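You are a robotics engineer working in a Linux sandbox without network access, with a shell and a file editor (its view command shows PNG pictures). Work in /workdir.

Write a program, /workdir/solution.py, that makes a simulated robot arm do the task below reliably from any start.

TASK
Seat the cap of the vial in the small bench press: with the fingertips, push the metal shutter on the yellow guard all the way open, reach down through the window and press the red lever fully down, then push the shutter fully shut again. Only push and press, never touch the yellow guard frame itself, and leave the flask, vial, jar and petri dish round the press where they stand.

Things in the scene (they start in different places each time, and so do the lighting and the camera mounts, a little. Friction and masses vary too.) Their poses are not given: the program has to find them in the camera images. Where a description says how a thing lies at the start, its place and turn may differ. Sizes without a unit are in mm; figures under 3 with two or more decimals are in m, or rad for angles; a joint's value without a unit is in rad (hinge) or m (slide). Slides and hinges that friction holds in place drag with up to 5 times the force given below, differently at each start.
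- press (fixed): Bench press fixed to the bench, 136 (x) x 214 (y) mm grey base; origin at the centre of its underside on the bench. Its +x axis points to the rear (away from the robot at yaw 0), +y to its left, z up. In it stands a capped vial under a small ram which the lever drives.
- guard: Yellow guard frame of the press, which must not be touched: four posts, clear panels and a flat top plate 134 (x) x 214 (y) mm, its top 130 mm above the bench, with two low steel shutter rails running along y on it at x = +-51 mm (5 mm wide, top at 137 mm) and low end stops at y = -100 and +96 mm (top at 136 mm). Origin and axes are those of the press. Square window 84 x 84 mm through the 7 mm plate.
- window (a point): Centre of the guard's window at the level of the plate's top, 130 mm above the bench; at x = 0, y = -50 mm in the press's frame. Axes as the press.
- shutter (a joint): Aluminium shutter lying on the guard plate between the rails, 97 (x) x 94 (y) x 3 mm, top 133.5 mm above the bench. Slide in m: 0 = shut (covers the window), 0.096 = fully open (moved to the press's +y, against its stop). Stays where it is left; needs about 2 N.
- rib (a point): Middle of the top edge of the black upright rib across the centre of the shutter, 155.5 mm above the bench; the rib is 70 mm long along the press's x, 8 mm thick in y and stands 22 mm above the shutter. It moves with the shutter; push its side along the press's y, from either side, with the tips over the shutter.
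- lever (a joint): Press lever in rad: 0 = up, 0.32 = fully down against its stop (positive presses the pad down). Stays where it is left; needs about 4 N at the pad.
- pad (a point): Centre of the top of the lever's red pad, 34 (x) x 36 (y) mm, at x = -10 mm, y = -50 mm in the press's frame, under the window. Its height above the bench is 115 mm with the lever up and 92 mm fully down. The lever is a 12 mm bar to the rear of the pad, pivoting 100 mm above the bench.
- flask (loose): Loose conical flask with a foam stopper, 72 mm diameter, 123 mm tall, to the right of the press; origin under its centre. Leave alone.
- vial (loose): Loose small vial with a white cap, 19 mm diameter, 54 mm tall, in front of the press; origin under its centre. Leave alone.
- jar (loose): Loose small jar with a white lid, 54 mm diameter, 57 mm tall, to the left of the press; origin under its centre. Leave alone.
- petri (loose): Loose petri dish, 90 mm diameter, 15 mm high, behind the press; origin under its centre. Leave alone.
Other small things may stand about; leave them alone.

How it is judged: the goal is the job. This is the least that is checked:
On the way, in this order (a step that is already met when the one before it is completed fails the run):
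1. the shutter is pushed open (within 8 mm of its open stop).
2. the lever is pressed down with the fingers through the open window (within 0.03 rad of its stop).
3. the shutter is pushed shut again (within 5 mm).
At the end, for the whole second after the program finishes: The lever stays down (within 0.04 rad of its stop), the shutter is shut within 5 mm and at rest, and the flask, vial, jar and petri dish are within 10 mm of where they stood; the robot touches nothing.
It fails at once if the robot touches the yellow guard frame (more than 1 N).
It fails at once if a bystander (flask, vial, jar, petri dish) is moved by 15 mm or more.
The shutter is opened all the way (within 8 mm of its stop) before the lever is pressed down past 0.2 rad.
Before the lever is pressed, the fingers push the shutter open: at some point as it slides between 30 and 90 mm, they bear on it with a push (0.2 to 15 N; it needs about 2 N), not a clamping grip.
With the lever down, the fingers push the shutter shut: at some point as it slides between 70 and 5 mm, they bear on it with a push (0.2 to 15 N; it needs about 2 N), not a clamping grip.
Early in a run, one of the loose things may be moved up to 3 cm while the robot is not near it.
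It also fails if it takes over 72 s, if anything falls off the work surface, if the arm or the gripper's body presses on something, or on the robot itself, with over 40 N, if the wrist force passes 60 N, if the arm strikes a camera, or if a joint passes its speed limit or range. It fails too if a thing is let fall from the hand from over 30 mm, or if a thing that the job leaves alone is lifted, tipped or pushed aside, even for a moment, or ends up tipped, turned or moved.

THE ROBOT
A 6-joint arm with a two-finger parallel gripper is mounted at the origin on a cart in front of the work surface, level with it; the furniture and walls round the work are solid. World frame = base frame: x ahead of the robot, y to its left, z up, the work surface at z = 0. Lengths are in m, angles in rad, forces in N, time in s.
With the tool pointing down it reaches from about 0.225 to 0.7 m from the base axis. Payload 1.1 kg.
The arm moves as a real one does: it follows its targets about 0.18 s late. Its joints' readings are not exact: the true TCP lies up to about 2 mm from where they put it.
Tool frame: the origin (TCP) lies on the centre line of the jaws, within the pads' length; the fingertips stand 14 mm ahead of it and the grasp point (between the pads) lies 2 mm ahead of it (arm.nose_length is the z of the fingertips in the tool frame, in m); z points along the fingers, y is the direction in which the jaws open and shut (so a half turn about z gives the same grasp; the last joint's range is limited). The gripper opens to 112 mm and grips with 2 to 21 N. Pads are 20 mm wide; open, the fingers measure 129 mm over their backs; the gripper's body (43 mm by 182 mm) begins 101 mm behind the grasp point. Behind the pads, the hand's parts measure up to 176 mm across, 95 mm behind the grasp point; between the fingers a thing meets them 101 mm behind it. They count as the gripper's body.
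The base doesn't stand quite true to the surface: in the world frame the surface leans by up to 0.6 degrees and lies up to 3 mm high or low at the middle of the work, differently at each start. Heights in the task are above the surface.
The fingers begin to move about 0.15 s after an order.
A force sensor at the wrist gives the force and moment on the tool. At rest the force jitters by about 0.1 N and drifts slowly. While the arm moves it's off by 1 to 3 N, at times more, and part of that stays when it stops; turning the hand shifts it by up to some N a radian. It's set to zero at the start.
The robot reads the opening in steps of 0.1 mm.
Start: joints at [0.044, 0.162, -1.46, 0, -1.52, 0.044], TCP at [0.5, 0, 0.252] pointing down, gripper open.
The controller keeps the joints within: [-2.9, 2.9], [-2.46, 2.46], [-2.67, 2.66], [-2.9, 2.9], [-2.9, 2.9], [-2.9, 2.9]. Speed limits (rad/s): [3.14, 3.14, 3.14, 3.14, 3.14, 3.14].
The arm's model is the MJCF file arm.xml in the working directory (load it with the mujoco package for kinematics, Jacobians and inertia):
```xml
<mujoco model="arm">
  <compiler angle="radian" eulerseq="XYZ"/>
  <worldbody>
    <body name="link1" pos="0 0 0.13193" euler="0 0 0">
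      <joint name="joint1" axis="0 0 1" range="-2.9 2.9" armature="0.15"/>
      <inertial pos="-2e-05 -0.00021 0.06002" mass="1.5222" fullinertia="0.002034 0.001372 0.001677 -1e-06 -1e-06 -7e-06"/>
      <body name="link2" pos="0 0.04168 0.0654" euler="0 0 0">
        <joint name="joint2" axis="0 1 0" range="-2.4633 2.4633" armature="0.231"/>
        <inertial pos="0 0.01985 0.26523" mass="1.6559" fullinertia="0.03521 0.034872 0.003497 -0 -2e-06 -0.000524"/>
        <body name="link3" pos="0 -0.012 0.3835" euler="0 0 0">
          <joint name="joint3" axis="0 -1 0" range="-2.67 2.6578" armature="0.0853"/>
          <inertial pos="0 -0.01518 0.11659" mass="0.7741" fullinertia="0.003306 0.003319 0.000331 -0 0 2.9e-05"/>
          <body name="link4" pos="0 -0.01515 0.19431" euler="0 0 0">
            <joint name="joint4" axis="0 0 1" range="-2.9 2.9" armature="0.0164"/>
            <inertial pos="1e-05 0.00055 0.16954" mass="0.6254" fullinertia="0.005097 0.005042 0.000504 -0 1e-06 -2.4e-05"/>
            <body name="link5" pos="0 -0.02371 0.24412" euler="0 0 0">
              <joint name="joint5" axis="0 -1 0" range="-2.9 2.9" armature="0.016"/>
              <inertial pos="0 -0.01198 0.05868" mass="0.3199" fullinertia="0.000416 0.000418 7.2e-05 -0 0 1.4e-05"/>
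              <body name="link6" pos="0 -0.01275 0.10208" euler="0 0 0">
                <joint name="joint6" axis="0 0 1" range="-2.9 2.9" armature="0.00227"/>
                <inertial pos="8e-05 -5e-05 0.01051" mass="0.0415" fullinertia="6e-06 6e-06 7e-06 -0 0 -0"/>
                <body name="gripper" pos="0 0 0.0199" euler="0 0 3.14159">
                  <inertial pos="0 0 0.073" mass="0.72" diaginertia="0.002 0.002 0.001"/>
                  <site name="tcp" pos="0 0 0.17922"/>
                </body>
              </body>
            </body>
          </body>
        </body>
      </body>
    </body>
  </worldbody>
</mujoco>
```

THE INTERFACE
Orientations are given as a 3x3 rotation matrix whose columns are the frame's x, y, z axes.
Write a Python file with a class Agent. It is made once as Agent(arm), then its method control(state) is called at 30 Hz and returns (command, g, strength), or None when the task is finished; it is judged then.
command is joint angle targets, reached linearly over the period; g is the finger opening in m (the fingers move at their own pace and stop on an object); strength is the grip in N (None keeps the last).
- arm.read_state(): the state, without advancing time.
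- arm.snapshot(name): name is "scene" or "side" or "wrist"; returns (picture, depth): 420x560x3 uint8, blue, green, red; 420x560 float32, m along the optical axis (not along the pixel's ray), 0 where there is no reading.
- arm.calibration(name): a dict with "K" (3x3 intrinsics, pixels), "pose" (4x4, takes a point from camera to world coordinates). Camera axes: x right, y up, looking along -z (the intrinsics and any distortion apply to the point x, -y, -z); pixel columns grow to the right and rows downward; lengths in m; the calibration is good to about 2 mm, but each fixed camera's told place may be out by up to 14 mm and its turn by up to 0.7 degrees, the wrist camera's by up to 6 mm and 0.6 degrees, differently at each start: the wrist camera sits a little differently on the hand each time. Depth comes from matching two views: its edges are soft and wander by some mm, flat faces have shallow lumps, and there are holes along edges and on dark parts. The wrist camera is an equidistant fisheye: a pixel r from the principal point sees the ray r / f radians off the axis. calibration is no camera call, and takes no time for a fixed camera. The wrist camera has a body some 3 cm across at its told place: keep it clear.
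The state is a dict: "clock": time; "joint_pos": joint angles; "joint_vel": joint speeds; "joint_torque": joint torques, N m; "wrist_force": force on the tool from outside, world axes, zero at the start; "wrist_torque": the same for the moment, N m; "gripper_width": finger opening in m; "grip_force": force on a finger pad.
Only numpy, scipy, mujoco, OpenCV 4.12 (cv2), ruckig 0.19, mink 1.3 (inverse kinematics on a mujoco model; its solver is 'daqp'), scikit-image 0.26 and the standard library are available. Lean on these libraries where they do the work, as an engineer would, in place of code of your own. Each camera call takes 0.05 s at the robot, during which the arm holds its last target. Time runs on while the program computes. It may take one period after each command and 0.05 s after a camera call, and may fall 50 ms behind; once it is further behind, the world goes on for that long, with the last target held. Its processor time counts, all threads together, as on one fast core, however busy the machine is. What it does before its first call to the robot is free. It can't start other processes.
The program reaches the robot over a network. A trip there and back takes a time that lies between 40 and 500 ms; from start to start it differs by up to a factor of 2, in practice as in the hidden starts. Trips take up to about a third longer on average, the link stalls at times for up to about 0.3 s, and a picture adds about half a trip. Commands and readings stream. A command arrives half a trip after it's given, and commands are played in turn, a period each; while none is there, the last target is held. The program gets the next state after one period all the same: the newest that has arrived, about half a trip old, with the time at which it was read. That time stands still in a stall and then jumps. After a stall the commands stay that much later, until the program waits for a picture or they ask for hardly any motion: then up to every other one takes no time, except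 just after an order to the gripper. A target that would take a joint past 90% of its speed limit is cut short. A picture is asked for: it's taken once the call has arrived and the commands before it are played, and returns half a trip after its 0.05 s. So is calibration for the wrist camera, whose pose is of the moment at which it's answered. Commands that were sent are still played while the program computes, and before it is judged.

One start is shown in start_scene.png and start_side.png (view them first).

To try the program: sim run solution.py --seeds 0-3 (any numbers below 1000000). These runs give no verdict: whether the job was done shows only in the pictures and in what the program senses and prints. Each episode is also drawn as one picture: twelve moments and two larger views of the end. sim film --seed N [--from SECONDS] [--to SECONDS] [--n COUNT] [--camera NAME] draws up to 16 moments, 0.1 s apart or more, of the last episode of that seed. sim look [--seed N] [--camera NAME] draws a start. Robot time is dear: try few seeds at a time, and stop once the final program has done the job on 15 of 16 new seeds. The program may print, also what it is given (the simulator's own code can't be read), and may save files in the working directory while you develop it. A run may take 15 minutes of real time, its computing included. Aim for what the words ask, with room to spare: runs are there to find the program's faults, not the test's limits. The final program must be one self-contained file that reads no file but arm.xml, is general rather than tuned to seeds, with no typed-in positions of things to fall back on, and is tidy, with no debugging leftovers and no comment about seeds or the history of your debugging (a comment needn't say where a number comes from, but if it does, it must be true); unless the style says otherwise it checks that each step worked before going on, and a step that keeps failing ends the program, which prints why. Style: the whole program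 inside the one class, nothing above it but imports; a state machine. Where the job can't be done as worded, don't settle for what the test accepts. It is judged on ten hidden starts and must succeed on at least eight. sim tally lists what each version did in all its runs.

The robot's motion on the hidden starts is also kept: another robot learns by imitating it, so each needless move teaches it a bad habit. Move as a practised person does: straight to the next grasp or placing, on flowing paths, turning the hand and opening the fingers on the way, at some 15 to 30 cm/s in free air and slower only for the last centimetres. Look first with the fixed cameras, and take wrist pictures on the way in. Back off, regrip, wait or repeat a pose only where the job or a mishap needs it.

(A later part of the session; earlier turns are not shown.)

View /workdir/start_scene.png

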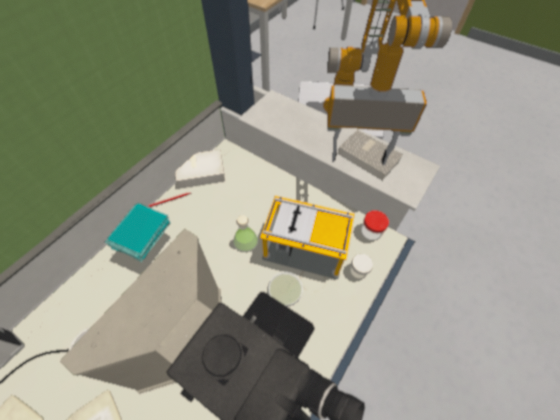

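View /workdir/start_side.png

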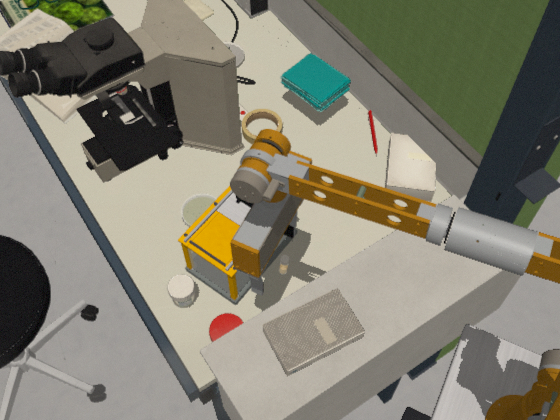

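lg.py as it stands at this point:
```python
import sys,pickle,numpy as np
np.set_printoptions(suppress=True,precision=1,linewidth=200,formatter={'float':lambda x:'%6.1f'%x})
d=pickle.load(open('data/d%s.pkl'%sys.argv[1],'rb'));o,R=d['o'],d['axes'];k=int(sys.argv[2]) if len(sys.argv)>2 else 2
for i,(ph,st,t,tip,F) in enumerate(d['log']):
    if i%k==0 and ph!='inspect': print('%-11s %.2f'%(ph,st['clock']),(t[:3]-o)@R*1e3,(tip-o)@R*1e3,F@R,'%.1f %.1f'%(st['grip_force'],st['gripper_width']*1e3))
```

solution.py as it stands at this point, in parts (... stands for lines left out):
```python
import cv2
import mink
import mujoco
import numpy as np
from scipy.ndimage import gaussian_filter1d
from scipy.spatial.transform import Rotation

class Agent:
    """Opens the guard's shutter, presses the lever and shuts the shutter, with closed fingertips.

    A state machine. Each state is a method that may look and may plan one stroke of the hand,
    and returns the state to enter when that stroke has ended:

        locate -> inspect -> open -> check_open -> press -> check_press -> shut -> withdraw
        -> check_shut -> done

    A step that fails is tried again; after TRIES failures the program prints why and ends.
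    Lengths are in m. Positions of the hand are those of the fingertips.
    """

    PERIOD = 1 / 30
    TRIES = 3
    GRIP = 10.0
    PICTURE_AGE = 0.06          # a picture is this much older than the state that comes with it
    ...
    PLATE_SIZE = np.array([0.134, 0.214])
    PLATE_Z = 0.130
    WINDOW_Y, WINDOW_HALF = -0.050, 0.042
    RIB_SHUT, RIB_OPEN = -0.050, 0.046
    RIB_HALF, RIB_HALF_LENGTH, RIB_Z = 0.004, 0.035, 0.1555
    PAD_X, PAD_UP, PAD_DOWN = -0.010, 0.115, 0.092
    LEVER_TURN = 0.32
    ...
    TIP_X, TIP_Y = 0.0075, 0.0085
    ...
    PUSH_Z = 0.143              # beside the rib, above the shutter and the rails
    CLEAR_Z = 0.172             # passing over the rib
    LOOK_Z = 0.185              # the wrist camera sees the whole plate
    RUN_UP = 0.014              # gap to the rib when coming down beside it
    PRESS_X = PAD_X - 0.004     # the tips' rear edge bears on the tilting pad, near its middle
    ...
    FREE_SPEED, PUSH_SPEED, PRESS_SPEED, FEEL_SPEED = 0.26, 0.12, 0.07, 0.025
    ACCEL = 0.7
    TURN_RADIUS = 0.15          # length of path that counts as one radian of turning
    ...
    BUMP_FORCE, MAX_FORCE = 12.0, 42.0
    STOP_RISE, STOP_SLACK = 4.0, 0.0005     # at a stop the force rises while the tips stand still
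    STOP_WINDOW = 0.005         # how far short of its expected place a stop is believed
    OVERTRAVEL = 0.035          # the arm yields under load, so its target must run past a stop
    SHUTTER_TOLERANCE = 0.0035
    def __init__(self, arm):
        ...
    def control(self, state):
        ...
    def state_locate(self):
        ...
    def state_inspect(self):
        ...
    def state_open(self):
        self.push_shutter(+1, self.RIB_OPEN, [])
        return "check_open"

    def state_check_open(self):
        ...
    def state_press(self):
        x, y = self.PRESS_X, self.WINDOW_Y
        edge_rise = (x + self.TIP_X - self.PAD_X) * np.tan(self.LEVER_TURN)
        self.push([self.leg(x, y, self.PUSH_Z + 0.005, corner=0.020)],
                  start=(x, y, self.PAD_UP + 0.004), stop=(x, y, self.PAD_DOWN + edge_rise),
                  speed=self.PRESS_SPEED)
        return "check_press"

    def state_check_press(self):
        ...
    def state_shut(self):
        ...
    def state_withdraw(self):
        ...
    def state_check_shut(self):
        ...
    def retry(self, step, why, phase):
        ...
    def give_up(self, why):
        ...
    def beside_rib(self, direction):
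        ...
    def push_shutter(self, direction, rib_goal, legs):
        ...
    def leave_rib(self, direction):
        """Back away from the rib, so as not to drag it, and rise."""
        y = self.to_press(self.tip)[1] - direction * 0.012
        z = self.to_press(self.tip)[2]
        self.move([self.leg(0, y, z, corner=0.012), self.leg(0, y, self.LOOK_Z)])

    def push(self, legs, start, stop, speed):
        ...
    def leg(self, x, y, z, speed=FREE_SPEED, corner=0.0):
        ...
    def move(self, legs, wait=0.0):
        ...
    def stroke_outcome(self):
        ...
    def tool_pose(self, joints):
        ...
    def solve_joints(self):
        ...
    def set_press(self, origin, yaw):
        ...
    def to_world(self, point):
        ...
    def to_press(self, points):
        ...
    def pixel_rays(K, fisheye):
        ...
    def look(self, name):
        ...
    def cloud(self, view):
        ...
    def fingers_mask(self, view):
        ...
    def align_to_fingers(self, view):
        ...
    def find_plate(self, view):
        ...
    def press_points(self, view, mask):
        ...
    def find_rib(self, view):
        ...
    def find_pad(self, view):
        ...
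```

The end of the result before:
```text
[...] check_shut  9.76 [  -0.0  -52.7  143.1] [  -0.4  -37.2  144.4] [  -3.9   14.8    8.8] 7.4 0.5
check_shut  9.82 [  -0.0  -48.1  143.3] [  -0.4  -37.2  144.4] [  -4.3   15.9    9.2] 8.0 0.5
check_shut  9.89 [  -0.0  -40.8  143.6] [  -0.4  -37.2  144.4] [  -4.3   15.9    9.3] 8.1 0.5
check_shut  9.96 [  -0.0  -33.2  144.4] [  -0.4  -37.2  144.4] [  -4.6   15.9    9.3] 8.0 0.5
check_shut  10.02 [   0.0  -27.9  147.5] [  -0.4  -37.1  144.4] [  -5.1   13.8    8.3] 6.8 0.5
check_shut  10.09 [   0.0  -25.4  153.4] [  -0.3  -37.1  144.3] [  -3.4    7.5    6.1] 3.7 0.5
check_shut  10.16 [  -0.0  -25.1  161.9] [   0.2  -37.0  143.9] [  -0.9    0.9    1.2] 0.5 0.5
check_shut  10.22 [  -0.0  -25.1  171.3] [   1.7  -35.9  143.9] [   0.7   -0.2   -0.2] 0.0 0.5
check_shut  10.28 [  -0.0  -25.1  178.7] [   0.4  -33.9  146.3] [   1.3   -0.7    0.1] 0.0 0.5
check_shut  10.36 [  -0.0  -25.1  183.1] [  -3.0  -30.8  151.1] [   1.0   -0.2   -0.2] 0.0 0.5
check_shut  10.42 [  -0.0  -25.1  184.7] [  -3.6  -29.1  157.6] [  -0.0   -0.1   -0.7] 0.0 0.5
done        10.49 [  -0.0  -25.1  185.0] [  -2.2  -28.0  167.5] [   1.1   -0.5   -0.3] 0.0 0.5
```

```bash
cd /workdir; sed -i 's/self.leg(0, y, self.LOOK_Z)\])/self.leg(0, y, self.LOOK_Z)], wait=0.1)/' solution.py; cat solution.py dbg_tail.py > dbg.py; sim run dbg.py --seeds 2-7 | grep -v drawn
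cat > summ.py <<'E'
import sys,pickle,glob,numpy as np
np.set_printoptions(suppress=True,linewidth=220,formatter={'float':lambda x:'%5.1f'%x})
for f in sys.argv[1:] or sorted(glob.glob('data/d*.pkl')):
    d=pickle.load(open(f,'rb'));o,R=d['o'],d['axes']
    ph=np.array([l[0] for l in d['log']]);P=np.array([(l[3]-o)@R*1e3 for l in d['log']]);F=np.array([l[4]@R for l in d['log']])
    if 'withdraw' not in ph: continue
    a=(ph=='check_open')&(P[:,1]>-25)&(P[:,1]<25);b=(ph=='withdraw')&(P[:,2]<150)&(P[:,1]<32)&(P[:,1]>-30)&(P[:,0]>-7)&(P[:,2]>138);c=(ph=='check_press')&(P[:,2]<110)&(P[:,2]>96)
    w=P[:,2]<137
    print(f[5:],'open',np.median(F[a],0),'min|F|%.1f'%np.linalg.norm(F[a],axis=1).min(),'z',np.array([P[a,2].min(),P[a,2].max()]),'lever',np.median(F[c],0),'shut',np.median(F[b],0),'min|F|%.1f'%np.linalg.norm(F[b],axis=1).min(),'z',np.array([P[b,2].min(),P[b,2].max()]),'win',P[w].min(0),P[w].max(0)[:2])
E
python summ.py
```

```text
seed 2: ran (12.12 s)
  peaks (forces smoothed over 0.04 s; joint_speed as a share of its limit): {'wrist_N': 27.54, 'joint_speed': 0.15}
  printed:
     plate scene (array([ 547.9, -194.7,  119. ]), np.float32(-33.1), np.float64(1.0012))
    0.00 locate None tip [-148.9  137.9  235.5] F [0. 0. 0.] cpu 0.133
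     plate wrist (array([ 548.7, -205.6,  125.4]), np.float32(-32.7), np.float64(1.0071))
     rib -41.7
    1.82 inspect end tip [-11.1 -65.3 188.1] F [ 0.5 -0.1 -0.6] cpu 0.094
     rib 46.7
     pad 113.4
    4.37 check_open stop tip [ -0.5  34.1 143.9] F [ -3.  -13.6   5.8] cpu 0.037
    6.40 check_press stop tip [-14.7 -49.   93.5] F [-10.2  -2.   17.4] cpu 0.006
    9.70 withdraw stop tip [  0.8 -37.  141.6] F [ 2.  12.5 -1.4] cpu 0.002
     rib -49.6
    Done: shutter opened, lever pressed to its stop, shutter shut.
    10.67 check_shut end tip [  0.8 -26.6 178.1] F [ 0.2  0.1 -0.4] cpu 0.034
     mount [  71.5    8.1 -160.2] file 5486
seed 3: ran (12.08 s)
  peaks (forces smoothed over 0.04 s; joint_speed as a share of its limit): {'wrist_N': 26.58, 'joint_speed': 0.15}
  printed:
     plate scene (array([ 531.1, -132.2,  120.2]), np.float32(-33.6), np.float64(1.005))
    0.00 locate None tip [-100.8   93.1  233.9] F [0. 0. 0.] cpu 0.114
     plate wrist (array([ 523.2, -131.6,  128.4]), np.float32(-33.5), np.float64(1.0076))
     rib -40.2
    1.58 inspect end tip [  2.8 -69.9 187. ] F [-0.1 -1.   0.3] cpu 0.099
     rib 46.3
     pad 110.4
    4.05 check_open stop tip [ -1.1  33.4 143.6] F [ -5.1 -15.    7.6] cpu 0.049
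    6.22 check_press stop tip [-14.3 -49.2  89.5] F [-10.   -2.6  17.8] cpu 0.006
    9.62 withdraw stop tip [  0.7 -37.9 141.7] F [ 2.2 13.7 -3.9] cpu 0.005
     rib -49.8
    Done: shutter opened, lever pressed to its stop, shutter shut.
    10.62 check_shut end tip [  0.9 -27.2 177.6] F [-0.1 -0.9 -0.8] cpu 0.035
     mount [  66.3    8.8 -160.5] file 5231
seed 4: ran (12.5 s)
  peaks (forces smoothed over 0.04 s; joint_speed as a share of its limit): {'wrist_N': 27.74, 'joint_speed': 0.21}
  printed:
     plate scene (array([ 612.2, -196.2,  142.1]), np.float32(-51.0), np.float64(0.9962))
    0.00 locate None tip [-224.2   35.7  236.7] F [0. 0. 0.] cpu 0.104
     plate wrist (array([ 613.9, -191.8,  125.4]), np.float32(-51.3), np.float64(1.0117))
     rib -32.9
    1.89 inspect end tip [ -1.7 -80.2 187.8] F [ 0.3  0.8 -0.1] cpu 0.105
     rib 46.0
     pad 110.8
    4.56 check_open stop tip [ -0.8  33.9 141.4] F [ -7.7 -14.3   4.6] cpu 0.053
    6.74 check_press stop tip [-14.1 -48.5  97.6] F [-7.7 -4.1 16.9] cpu 0.006
    10.04 withdraw stop tip [ -0.4 -36.9 142.1] F [ 2.7 11.7 -3.7] cpu 0.002
     rib -49.8
    Done: shutter opened, lever pressed to its stop, shutter shut.
    11.01 check_shut end tip [-1.000e-01 -2.630e+01  1.762e+02] F [-0.7 -0.   0.2] cpu 0.021
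     mount [  65.5    9.5 -160.3] file 6139
seed 5: ran (11.86 s)
  peaks (forces smoothed over 0.04 s; joint_speed as a share of its limit): {'wrist_N': 27.98, 'joint_speed': 0.18}
  printed:
     plate scene (array([ 659.2, -164.8,  135.1]), np.float32(-29.6), np.float64(0.9939))
    0.00 locate None tip [-222.    65.9  235.5] F [0. 0. 0.] cpu 0.143
     plate wrist (array([ 648.4, -159.8,  124.3]), np.float32(-30.7), np.float64(1.0041))
     rib -36.8
    1.87 inspect end tip [  8.8 -75.8 188. ] F [ 0.3 -0.   0.1] cpu 0.092
     rib 46.1
     pad 114.0
    4.12 check_open stop tip [  0.   33.7 143.2] F [-3.6 -9.1  3.5] cpu 0.040
    6.29 check_press stop tip [-14.7 -48.3  94. ] F [-10.6  -2.   17. ] cpu 0.006
    9.43 withdraw stop tip [ -0.  -37.5 143.2] F [ 1.3  9.2 -2.9] cpu 0.006
     rib -50.2
    Done: shutter opened, lever pressed to its stop, shutter shut.
    10.36 check_shut end tip [  0.8 -27.8 179.6] F [-0.5 -0.4  0. ] cpu 0.029
     mount [  62.6    7.8 -160.2] file 6484
seed 6: ran (11.78 s)
  peaks (forces smoothed over 0.04 s; joint_speed as a share of its limit): {'wrist_N': 25.98, 'joint_speed': 0.17}
  printed:
     plate scene (array([ 618.9, -150.6,  115.7]), np.float32(-11.3), np.float64(1.0286))
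    0.00 locate None tip [-149.6  125.6  235.5] F [0. 0. 0.] cpu 0.088
     plate wrist (array([ 618.2, -150.7,  134. ]), np.float32(-11.4), np.float64(1.0077))
     rib -34.9
    1.71 inspect end tip [ -3.1 -75.2 183.3] F [-0.4 -0.2 -0.2] cpu 0.063
     rib 45.7
     pad 114.5
    4.13 check_open stop tip [ -0.7  33.5 142.5] F [ -0.6 -11.4   0. ] cpu 0.035
    6.22 check_press stop tip [-15.  -49.1  92. ] F [-11.    1.8  16.4] cpu 0.004
    9.42 withdraw stop tip [-1.00e-01 -3.77e+01  1.44e+02] F [-1.1 13.   5.2] cpu 0.003
     rib -50.0
    Done: shutter opened, lever pressed to its stop, shutter shut.
    10.35 check_shut end tip [ -0.2 -29.  179.7] F [-0.2  0.7 -0.3] cpu 0.034
     mount [  67.3    7.4 -160.2] file 6181
seed 7: ran (11.61 s)
  peaks (forces smoothed over 0.04 s; joint_speed as a share of its limit): {'wrist_N': 26.24, 'joint_speed': 0.27}
  printed:
     plate scene (array([ 580.2, -187.7,  123.8]), np.float32(-73.7), np.float64(1.0113))
    0.00 locate None tip [-205.1  -25.1  235.5] F [0. 0. 0.] cpu 0.087
     plate wrist (array([ 589.4, -194.4,  129.5]), np.float32(-73.9), np.float64(1.0065))
     rib -45.1
    1.90 inspect end tip [-14.8 -85.2 186.4] F [ 0.4  0.6 -0.7] cpu 0.069
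     rib 46.2
     pad 115.1
    4.12 check_open stop tip [  1.8  33.2 142.8] F [ -1.3 -11.3   4.3] cpu 0.038
    6.20 check_press stop tip [-16.  -46.7  93.2] F [-8.8 -0.9 15.2] cpu 0.001
    9.20 withdraw stop tip [-1.000e-01 -3.790e+01  1.422e+02] F [ 2.1  9.1 -5.7] cpu 0.003
     rib -50.4
    Done: shutter opened, lever pressed to its stop, shutter shut.
    10.10 check_shut end tip [  0.9 -26.4 176.6] F [-0.1  0.  -0. ] cpu 0.033
     mount [  67.5   10.5 -160.2] file 5894
6 run
d5184.pkl open [ -0.9  -5.5  -0.9] min|F|5.1 z [143.7 143.8] lever [ -3.4   1.2   3.7] shut [ -1.5   5.4   5.0] min|F|6.9 z [144.3 144.3] win [-15.3 -50.0  92.5] [-10.7 -46.4]
d5231.pkl open [ -3.0  -7.8   4.4] min|F|8.8 z [143.2 143.5] lever [ -2.5  -0.4   3.6] shut [  1.5   7.7  -2.8] min|F|7.6 z [141.6 142.1] win [-15.0 -49.5  89.3] [-13.5 -44.7]
d5486.pkl open [ -1.0  -6.4   3.9] min|F|6.5 z [143.5 143.8] lever [ -3.6  -1.1   4.0] shut [  1.2   5.7  -1.1] min|F|5.0 z [141.6 141.9] win [-15.1 -49.2  93.2] [-13.4 -44.8]
d5688.pkl open [ -1.4  -5.3   4.1] min|F|6.1 z [143.8 143.9] lever [ -3.7  -0.8   4.1] shut [  0.8   4.7  -0.8] min|F|3.8 z [141.6 141.8] win [-15.4 -49.2  92.9] [-13.3 -44.3]
d5894.pkl open [ -0.5  -2.7   1.5] min|F|2.5 z [142.5 142.7] lever [ -4.5   0.9   3.7] shut [  0.9   2.9  -1.9] min|F|2.9 z [140.5 140.9] win [-17.5 -56.8  92.9] [-10.0 -40.8]
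d6139.pkl open [ -3.6  -5.5   2.0] min|F|5.9 z [141.4 141.7] lever [ -3.0  -2.0   6.6] shut [  1.0   5.6  -1.3] min|F|5.4 z [141.5 141.9] win [-16.2 -51.1  97.4] [-12.6 -43.4]
d6181.pkl open [ -0.7  -4.5   1.3] min|F|3.9 z [142.4 142.4] lever [ -4.3   0.8   4.6] shut [ -0.0   5.6   4.3] min|F|5.9 z [143.9 144.0] win [-15.4 -49.5  91.8] [-13.3 -45.3]
d6484.pkl open [ -1.6  -3.1   1.9] min|F|3.0 z [143.3 143.7] lever [ -3.6  -1.4   4.7] shut [  0.3   2.6  -2.4] min|F|2.7 z [141.4 143.0] win [-15.3 -49.0  93.7] [-12.8 -43.0]
```

```bash
cd /workdir; python lg.py 6139 1 | awk '$2>5.7 && $2<7.4'; echo; python lg.py 5231 1 | awk '$2>5.3 && $2<6.7'
cat > v7.py <<'E'
import sys,pickle,numpy as np,cv2
from solution import Agent
class Arm: nose_length=.014
out=[]
for f in sys.argv[1:]:
    d=pickle.load(open('data/d%s.pkl'%f,'rb'));A=Agent(Arm);A.mount=d['mount'];A.depth_scale=d['scale'];A.origin=d['o'];A.axes=d['axes'];A.seen_z=d['seen_z']
    A.rays['wrist']=A.pixel_rays(pickle.load(open('data/p0_87868.pkl','rb'))['wrist_cal']['K'],True)
    row=[]
    for v in d['pics'][1:]:
        v=A.cloud(v);P=A.to_press(v['points']);h=v['hsv'];ok=v['depth']>0
        y=ok&(h[...,0]>17)&(h[...,0]<37)&(h[...,1]>140)&(abs(P[...,2]-.13)<.01)
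        r=ok&((h[...,0]<9)|(h[...,0]>170))&(h[...,1]>120)&(abs(P[...,0])<.04)&(abs(P[...,1]+.05)<.04)
        t=ok&(abs(P[...,2])<.012)&(np.hypot(P[...,0],P[...,1])<.2)
        c=np.linalg.lstsq(np.c_[P[y][:,:2],np.ones(y.sum())],P[y][:,2],rcond=None)[0]
        T=v['in_tool'];b=ok&(abs(T[...,2]+.1)<.012)&(abs(T[...,1])<.03)&(T[...,0]>.012)&(T[...,0]<.03)
        print(f,'o',round(d['o'][2]*1e3,1),'plate',np.round(c*1e3,1),'table %.1f'%(np.median(P[t][:,2])*1e3),'pad',np.round(np.median(P[r],0)*1e3,1) if r.sum()>50 else None,'scale %.4f'%d['scale'],'body',np.round(np.median(T[b],0)*1e3,1))
        row.append(cv2.cvtColor(h,cv2.COLOR_HSV2BGR))
    out.append(np.hstack(row[:3]))
cv2.imwrite('data/v.png',np.vstack(out[:3]))
E
python v7.py 6139 5231 5184 5486 5688 5894 6181 6484
```

View /workdir/data/v.png

```text
check_press 5.71 [ -13.9  -49.2  136.6] [  -9.7   -9.9  144.8] [  -0.2   -0.4    1.2] 0.0 0.5
check_press 5.74 [ -14.0  -49.9  132.8] [  -9.7  -17.0  145.1] [   1.3    0.5    0.9] 0.0 0.5
check_press 5.78 [ -14.0  -50.0  128.6] [  -9.7  -23.6  145.1] [   0.8   -2.4    1.2] 0.0 0.5
check_press 5.81 [ -14.0  -50.0  124.6] [ -10.4  -28.4  144.7] [   0.1   -0.3    0.9] 0.0 0.5
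check_press 5.84 [ -14.0  -50.0  121.0] [ -11.1  -32.4  143.9] [  -0.8   -0.9    0.2] 0.0 0.5
check_press 5.88 [ -14.0  -50.0  118.1] [ -11.5  -36.2  142.6] [   0.1   -1.4   -0.2] 0.0 0.5
check_press 5.91 [ -14.0  -50.0  115.5] [ -11.9  -39.3  140.7] [  -0.2   -1.2   -0.1] 0.0 0.5
check_press 5.94 [ -14.0  -50.0  113.1] [ -12.2  -41.6  138.3] [   0.0   -0.6   -0.2] 0.0 0.5
check_press 5.97 [ -14.0  -50.0  110.8] [ -12.6  -43.4  135.4] [   0.9   -0.4   -0.3] 0.0 0.5
check_press 6.01 [ -14.0  -50.0  108.4] [ -12.9  -44.9  132.1] [   0.5   -1.0   -0.2] 0.0 0.5
check_press 6.04 [ -14.0  -50.0  106.1] [ -13.3  -46.0  128.6] [   0.3   -0.1   -0.8] 0.0 0.5
check_press 6.08 [ -14.0  -50.0  103.8] [ -13.7  -46.8  125.4] [  -0.3   -0.1   -0.6] 0.0 0.5
check_press 6.11 [ -14.0  -50.0  101.5] [ -14.0  -47.5  122.7] [  -0.5   -0.4   -0.8] 0.0 0.5
check_press 6.14 [ -14.0  -50.0   99.3] [ -14.0  -47.9  120.4] [  -0.1   -0.0   -1.4] 0.0 0.5
check_press 6.17 [ -14.0  -50.0   97.3] [ -13.9  -48.2  118.4] [  -0.3   -0.0   -0.8] 0.0 0.5
check_press 6.21 [ -14.0  -50.0   95.8] [ -13.8  -48.4  116.4] [  -0.4    0.5   -0.3] 0.0 0.5
check_press 6.24 [ -14.0  -50.0   94.7] [ -13.8  -48.5  114.2] [  -0.5   -0.5    1.1] 1.3 0.5
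check_press 6.28 [ -14.0  -50.0   93.7] [ -13.9  -48.5  112.7] [  -1.8   -0.9    3.4] 1.9 0.5
check_press 6.31 [ -14.0  -50.0   92.9] [ -14.1  -48.5  111.2] [  -1.8   -2.0    3.9] 2.1 0.5
check_press 6.34 [ -14.0  -50.0   92.0] [ -14.3  -48.5  109.1] [  -2.6   -2.2    3.9] 2.2 0.5
check_press 6.37 [ -14.0  -50.0   91.2] [ -14.4  -48.5  107.2] [  -2.8   -1.7    3.9] 2.2 0.5
check_press 6.41 [ -14.0  -50.0   90.4] [ -14.5  -48.5  104.2] [  -1.7   -0.6    3.3] 2.1 0.5
check_press 6.44 [ -14.0  -50.0   89.5] [ -14.5  -48.5  101.9] [  -1.9   -1.4    2.8] 2.0 0.5
check_press 6.47 [ -14.0  -50.0   88.7] [ -14.4  -48.6   99.9] [  -1.6   -1.5    2.7] 2.0 0.5
check_press 6.51 [ -14.0  -50.0   87.9] [ -14.3  -48.6   98.3] [  -2.3   -0.8    5.6] 4.2 0.5
check_press 6.54 [ -14.0  -50.0   87.0] [ -14.3  -48.5   98.2] [  -3.1   -1.8    7.5] 3.8 0.5
check_press 6.58 [ -14.0  -50.0   86.2] [ -14.2  -48.5   98.0] [  -4.1   -2.1    9.9] 5.5 0.5
check_press 6.61 [ -14.0  -50.0   85.4] [ -14.2  -48.5   97.9] [  -4.8   -2.8   11.4] 6.1 0.5
check_press 6.64 [ -14.0  -50.0   84.5] [ -14.2  -48.5   97.8] [  -5.5   -3.0   12.8] 7.1 0.5
check_press 6.67 [ -14.0  -50.0   83.7] [ -14.2  -48.5   97.7] [  -6.0   -3.7   14.1] 7.7 0.5
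check_press 6.71 [ -14.0  -50.0   82.9] [ -14.1  -48.5   97.7] [  -6.8   -4.1   15.5] 8.4 0.5
withdraw    6.74 [ -14.0  -50.0   82.9] [ -14.1  -48.5   97.6] [  -7.7   -4.1   16.9] 9.3 0.5
withdraw    6.78 [ -14.0  -50.0   83.2] [ -14.1  -48.5   97.6] [  -8.4   -4.4   17.9] 9.9 0.5
withdraw    6.81 [ -14.0  -50.0   83.8] [ -14.1  -48.5   97.5] [  -9.2   -4.8   19.4] 10.7 0.5
withdraw    6.83 [ -14.0  -50.0   85.0] [ -14.1  -48.5   97.5] [  -9.4   -4.9   20.4] 11.3 0.5
withdraw    6.88 [ -14.0  -50.0   87.0] [ -14.1  -48.4   97.4] [ -10.3   -4.9   22.0] 12.2 0.5
withdraw    6.91 [ -14.0  -50.0   89.7] [ -14.1  -48.4   97.4] [ -11.0   -5.3   23.2] 12.8 0.5
withdraw    6.94 [ -14.0  -50.0   93.1] [ -14.0  -48.4   97.4] [ -11.3   -5.5   24.0] 13.1 0.5
withdraw    6.97 [ -14.0  -50.0   97.4] [ -14.0  -48.4   97.4] [ -11.0   -5.7   23.6] 13.0 0.5
withdraw    7.00 [ -14.0  -50.0  102.5] [ -14.0  -48.4   97.4] [ -11.1   -5.8   23.4] 13.0 0.5
withdraw    7.04 [ -14.0  -50.0  108.3] [ -14.0  -48.4   97.4] [ -11.3   -5.6   23.5] 12.9 0.5
withdraw    7.08 [ -14.0  -50.0  114.9] [ -14.0  -48.4   97.4] [ -10.9   -5.7   22.7] 12.5 0.5
withdraw    7.11 [ -14.0  -50.0  122.0] [ -14.1  -48.4   97.5] [  -9.5   -5.3   19.6] 10.9 0.5
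withdraw    7.14 [ -14.0  -50.0  129.5] [ -14.1  -48.5   97.6] [  -7.2   -4.0   15.6] 8.7 0.5
withdraw    7.17 [ -14.0  -50.0  136.7] [ -14.2  -48.5   97.8] [  -4.9   -3.1   10.8] 5.9 0.5
withdraw    7.21 [ -14.0  -49.7  143.3] [ -14.3  -48.5   98.0] [  -1.6   -2.0    5.3] 2.9 0.5
withdraw    7.24 [ -13.9  -48.7  149.2] [ -14.4  -48.7   98.6] [  -0.5    0.3    0.3] 0.5 0.5
withdraw    7.28 [ -13.7  -47.1  154.3] [ -14.6  -49.0   99.9] [  -0.3    0.3   -1.0] 0.0 0.5
withdraw    7.30 [ -13.4  -44.9  158.6] [ -14.9  -49.3  101.9] [   0.7    0.8   -1.1] 0.0 0.5
withdraw    7.34 [ -13.1  -42.1  162.3] [ -15.4  -50.0  107.4] [   0.1    0.6   -0.7] 0.0 0.5
withdraw    7.38 [ -12.7  -38.8  165.4] [ -15.9  -50.5  113.1] [   0.1   -1.3   -1.5] 0.0 0.5

check_press 5.32 [ -14.0  -50.0  105.1] [ -14.0  -47.8  127.5] [   0.4   -0.5    0.1] 0.0 0.5
check_press 5.35 [ -14.0  -50.0  102.8] [ -13.9  -48.3  124.7] [   0.2    0.5   -0.1] 0.0 0.5
check_press 5.38 [ -14.0  -50.0  100.5] [ -13.9  -48.7  121.9] [   0.3    0.4   -0.1] 0.0 0.5
check_press 5.42 [ -14.0  -50.0   98.4] [ -14.0  -48.9  119.1] [  -0.5    0.2    0.0] 0.0 0.5
check_press 5.45 [ -14.0  -50.0   96.6] [ -14.0  -49.1  116.4] [   0.0    0.2    0.1] 0.0 0.5
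check_press 5.48 [ -14.0  -50.0   95.3] [ -14.0  -49.3  113.7] [  -0.5   -0.1   -0.3] 0.0 0.5
check_press 5.52 [ -14.0  -50.0   94.2] [ -14.0  -49.4  111.1] [  -0.7    0.0   -0.7] 0.0 0.5
check_press 5.55 [ -14.0  -50.0   93.3] [ -14.0  -49.4  108.6] [   0.5    0.0   -1.1] 0.0 0.5
check_press 5.58 [ -14.0  -50.0   92.5] [ -14.1  -49.5  106.4] [  -1.2    0.2    2.5] 1.9 0.5
check_press 5.62 [ -14.0  -50.0   91.7] [ -14.3  -49.4  104.9] [  -2.3   -0.4    3.8] 2.0 0.5
check_press 5.65 [ -14.0  -50.0   90.8] [ -14.5  -49.4  103.1] [  -2.5   -0.6    4.3] 2.1 0.5
check_press 5.68 [ -14.0  -50.0   90.0] [ -14.6  -49.4  101.1] [  -3.2   -0.8    3.8] 2.1 0.5
check_press 5.72 [ -14.0  -50.0   89.2] [ -14.7  -49.4   99.2] [  -3.6   -0.2    4.1] 2.1 0.5
check_press 5.75 [ -14.0  -50.0   88.3] [ -14.8  -49.3   97.5] [  -2.8   -0.4    3.5] 2.0 0.5
check_press 5.78 [ -14.0  -50.0   87.5] [ -14.8  -49.3   96.0] [  -2.6   -1.0    2.9] 2.0 0.5
check_press 5.82 [ -14.0  -50.0   86.7] [ -14.8  -49.3   94.7] [  -2.5   -0.5    2.8] 1.9 0.5
check_press 5.85 [ -14.0  -50.0   85.8] [ -14.7  -49.3   93.5] [  -2.9   -0.8    2.7] 1.9 0.5
check_press 5.88 [ -14.0  -50.0   85.0] [ -14.7  -49.3   92.4] [  -3.6   -0.2    2.7] 1.9 0.5
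check_press 5.92 [ -14.0  -50.0   84.2] [ -14.6  -49.3   91.3] [  -3.4   -0.8    2.6] 1.9 0.5
check_press 5.95 [ -14.0  -50.0   83.3] [ -14.5  -49.3   90.4] [  -3.1   -0.7    4.8] 3.3 0.5
check_press 5.98 [ -14.0  -50.0   82.5] [ -14.5  -49.3   90.3] [  -4.5   -0.9    6.8] 3.9 0.5
check_press 6.02 [ -14.0  -50.0   81.7] [ -14.5  -49.3   90.1] [  -5.0   -1.3    7.9] 4.9 0.5
check_press 6.05 [ -14.0  -50.0   80.8] [ -14.4  -49.3   90.0] [  -5.8   -1.5    9.9] 5.6 0.5
check_press 6.08 [ -14.0  -50.0   80.0] [ -14.4  -49.2   89.8] [  -6.5   -1.8   10.7] 6.4 0.5
check_press 6.12 [ -14.0  -50.0   79.2] [ -14.4  -49.2   89.7] [  -7.3   -2.0   12.8] 7.3 0.5
check_press 6.15 [ -14.0  -50.0   78.3] [ -14.4  -49.2   89.6] [  -8.2   -2.0   14.3] 8.3 0.5
check_press 6.18 [ -14.0  -50.0   77.5] [ -14.3  -49.2   89.6] [  -8.7   -2.2   16.2] 9.2 0.5
withdraw    6.22 [ -14.0  -50.0   77.6] [ -14.3  -49.2   89.5] [ -10.0   -2.6   17.8] 10.1 0.5
withdraw    6.25 [ -14.0  -50.0   77.8] [ -14.3  -49.2   89.5] [ -10.7   -2.7   19.3] 10.9 0.5
withdraw    6.28 [ -14.0  -50.0   78.5] [ -14.3  -49.2   89.4] [ -11.3   -2.4   20.7] 11.8 0.5
withdraw    6.32 [ -14.0  -50.0   79.7] [ -14.3  -49.2   89.3] [ -12.4   -2.6   22.3] 12.7 0.5
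withdraw    6.35 [ -14.0  -50.0   81.6] [ -14.2  -49.2   89.3] [ -13.0   -2.4   22.8] 13.1 0.5
withdraw    6.38 [ -14.0  -50.0   84.3] [ -14.2  -49.2   89.3] [ -12.8   -2.8   22.6] 12.9 0.5
withdraw    6.42 [ -14.0  -50.0   87.8] [ -14.2  -49.2   89.3] [ -13.0   -2.7   22.5] 13.0 0.5
withdraw    6.45 [ -14.0  -50.0   92.1] [ -14.2  -49.2   89.3] [ -13.1   -3.0   22.7] 12.9 0.5
withdraw    6.48 [ -14.0  -50.0   97.1] [ -14.2  -49.2   89.3] [ -13.2   -2.9   22.8] 13.0 0.5
withdraw    6.52 [ -14.0  -50.0  102.9] [ -14.2  -49.2   89.3] [ -13.2   -3.1   22.8] 13.0 0.5
withdraw    6.55 [ -14.0  -50.0  109.5] [ -14.3  -49.2   89.3] [ -12.4   -2.8   21.8] 12.5 0.5
withdraw    6.58 [ -14.0  -50.0  116.8] [ -14.3  -49.2   89.4] [ -11.0   -2.3   20.3] 11.7 0.5
withdraw    6.62 [ -14.0  -50.0  124.4] [ -14.4  -49.2   89.6] [  -7.6   -1.9   12.7] 7.2 0.5
withdraw    6.65 [ -14.0  -50.0  132.0] [ -14.4  -49.3   89.9] [  -4.4   -0.4    5.9] 3.8 0.5
withdraw    6.68 [ -14.0  -49.9  139.1] [ -14.6  -49.3   90.5] [  -1.4    0.2    0.1] 0.6 0.5
6139 o -2.3 plate [ -6.5  -7.2 127.6] table -3.3 pad None scale 1.0117 body [  18.4    2.4 -104.2]
6139 o -2.3 plate [ -6.8  -6.6 128.4] table -3.2 pad [-10.3 -49.1 108.5] scale 1.0117 body [  18.4    2.4 -104.2]
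6139 o -2.3 plate [ -6.3  -7.4 129.1] table -2.3 pad None scale 1.0117 body [  18.4    2.4 -104.2]
5231 o -0.8 plate [  2.6   9.2 129.1] table -1.8 pad None scale 1.0076 body [  16.4    3.7 -102.5]
5231 o -0.8 plate [  4.6  10.2 129.2] table -0.8 pad [ -9.  -47.6 109.6] scale 1.0076 body [  16.4    3.8 -102.5]
5231 o -0.8 plate [  1.4   8.3 130.6] table -0.2 pad None scale 1.0076 body [  16.5    3.3 -102.6]
5184 o -0.2 plate [-14.7   0.5 129.7] table -2.3 pad None scale 1.0074 body [  17.     4.2 -102.3]
5184 o -0.2 plate [-12.3   0.7 129.8] table -2.4 pad [ -9.8 -47.9 113.6] scale 1.0074 body [  17.     4.1 -102.2]
5184 o -0.2 plate [-13.6  -0.2 132.7] table 0.5 pad None scale 1.0074 body [  17.     4.2 -102.3]
5486 o -2.3 plate [ -4.9  -0.5 127.6] table -3.6 pad None scale 1.0071 body [  17.1    2.8 -102.2]
5486 o -2.3 plate [ -2.3   0.  128.8] table -2.4 pad [-10.5 -47.4 111.1] scale 1.0071 body [  17.1    2.7 -102.2]
5486 o -2.3 plate [ -4.7  -2.  129.2] table -2.2 pad None scale 1.0071 body [  17.1    2.9 -102.1]
5688 o 1.4 plate [ -8.5   8.7 131.3] table -0.7 pad None scale 1.0158 body [  16.2    1.6 -102.5]
5688 o 1.4 plate [ -4.7  10.6 131. ] table -0.2 pad [ -9.8 -47.8 114.9] scale 1.0158 body [  16.2    1.8 -102.5]
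5688 o 1.4 plate [ -6.2   9.7 133.4] table 1.6 pad None scale 1.0158 body [  16.2    2.1 -102.5]
5894 o -0.2 plate [-1.180e+01  1.000e-01  1.297e+02] table -2.3 pad [ -7.5 -48.8 155.7] scale 1.0065 body [  17.2    3.8 -102.1]
5894 o -0.2 plate [ -9.5   0.6 130.6] table -1.7 pad [ -9.9 -48.8 114.9] scale 1.0065 body [  17.2    3.8 -102.1]
5894 o -0.2 plate [-11.8  -0.2 131.1] table -1.3 pad None scale 1.0065 body [  17.2    3.8 -102. ]
6181 o 2.0 plate [-14.2   1.9 131.8] table -0.6 pad [  3.9 -38.5 156.6] scale 1.0077 body [  16.4    4.  -102.9]
6181 o 2.0 plate [-10.6   3.3 132.1] table -0.3 pad [ -9.6 -48.5 116.5] scale 1.0077 body [  16.4    4.  -103. ]
6181 o 2.0 plate [-14.    1.4 132.7] table 0.1 pad None scale 1.0077 body [  16.4    4.  -103. ]
6484 o -2.8 plate [ -7.4   2.3 127.2] table -4.4 pad None scale 1.0041 body [  18.     2.  -104.7]
6484 o -2.8 plate [ -6.1   4.7 127.9] table -3.5 pad [-11.3 -48.6 111.2] scale 1.0041 body [  18.     1.8 -104.7]
6484 o -2.8 plate [-10.1   1.9 128.3] table -3.5 pad None scale 1.0041 body [  18.     1.9 -104.7]
```

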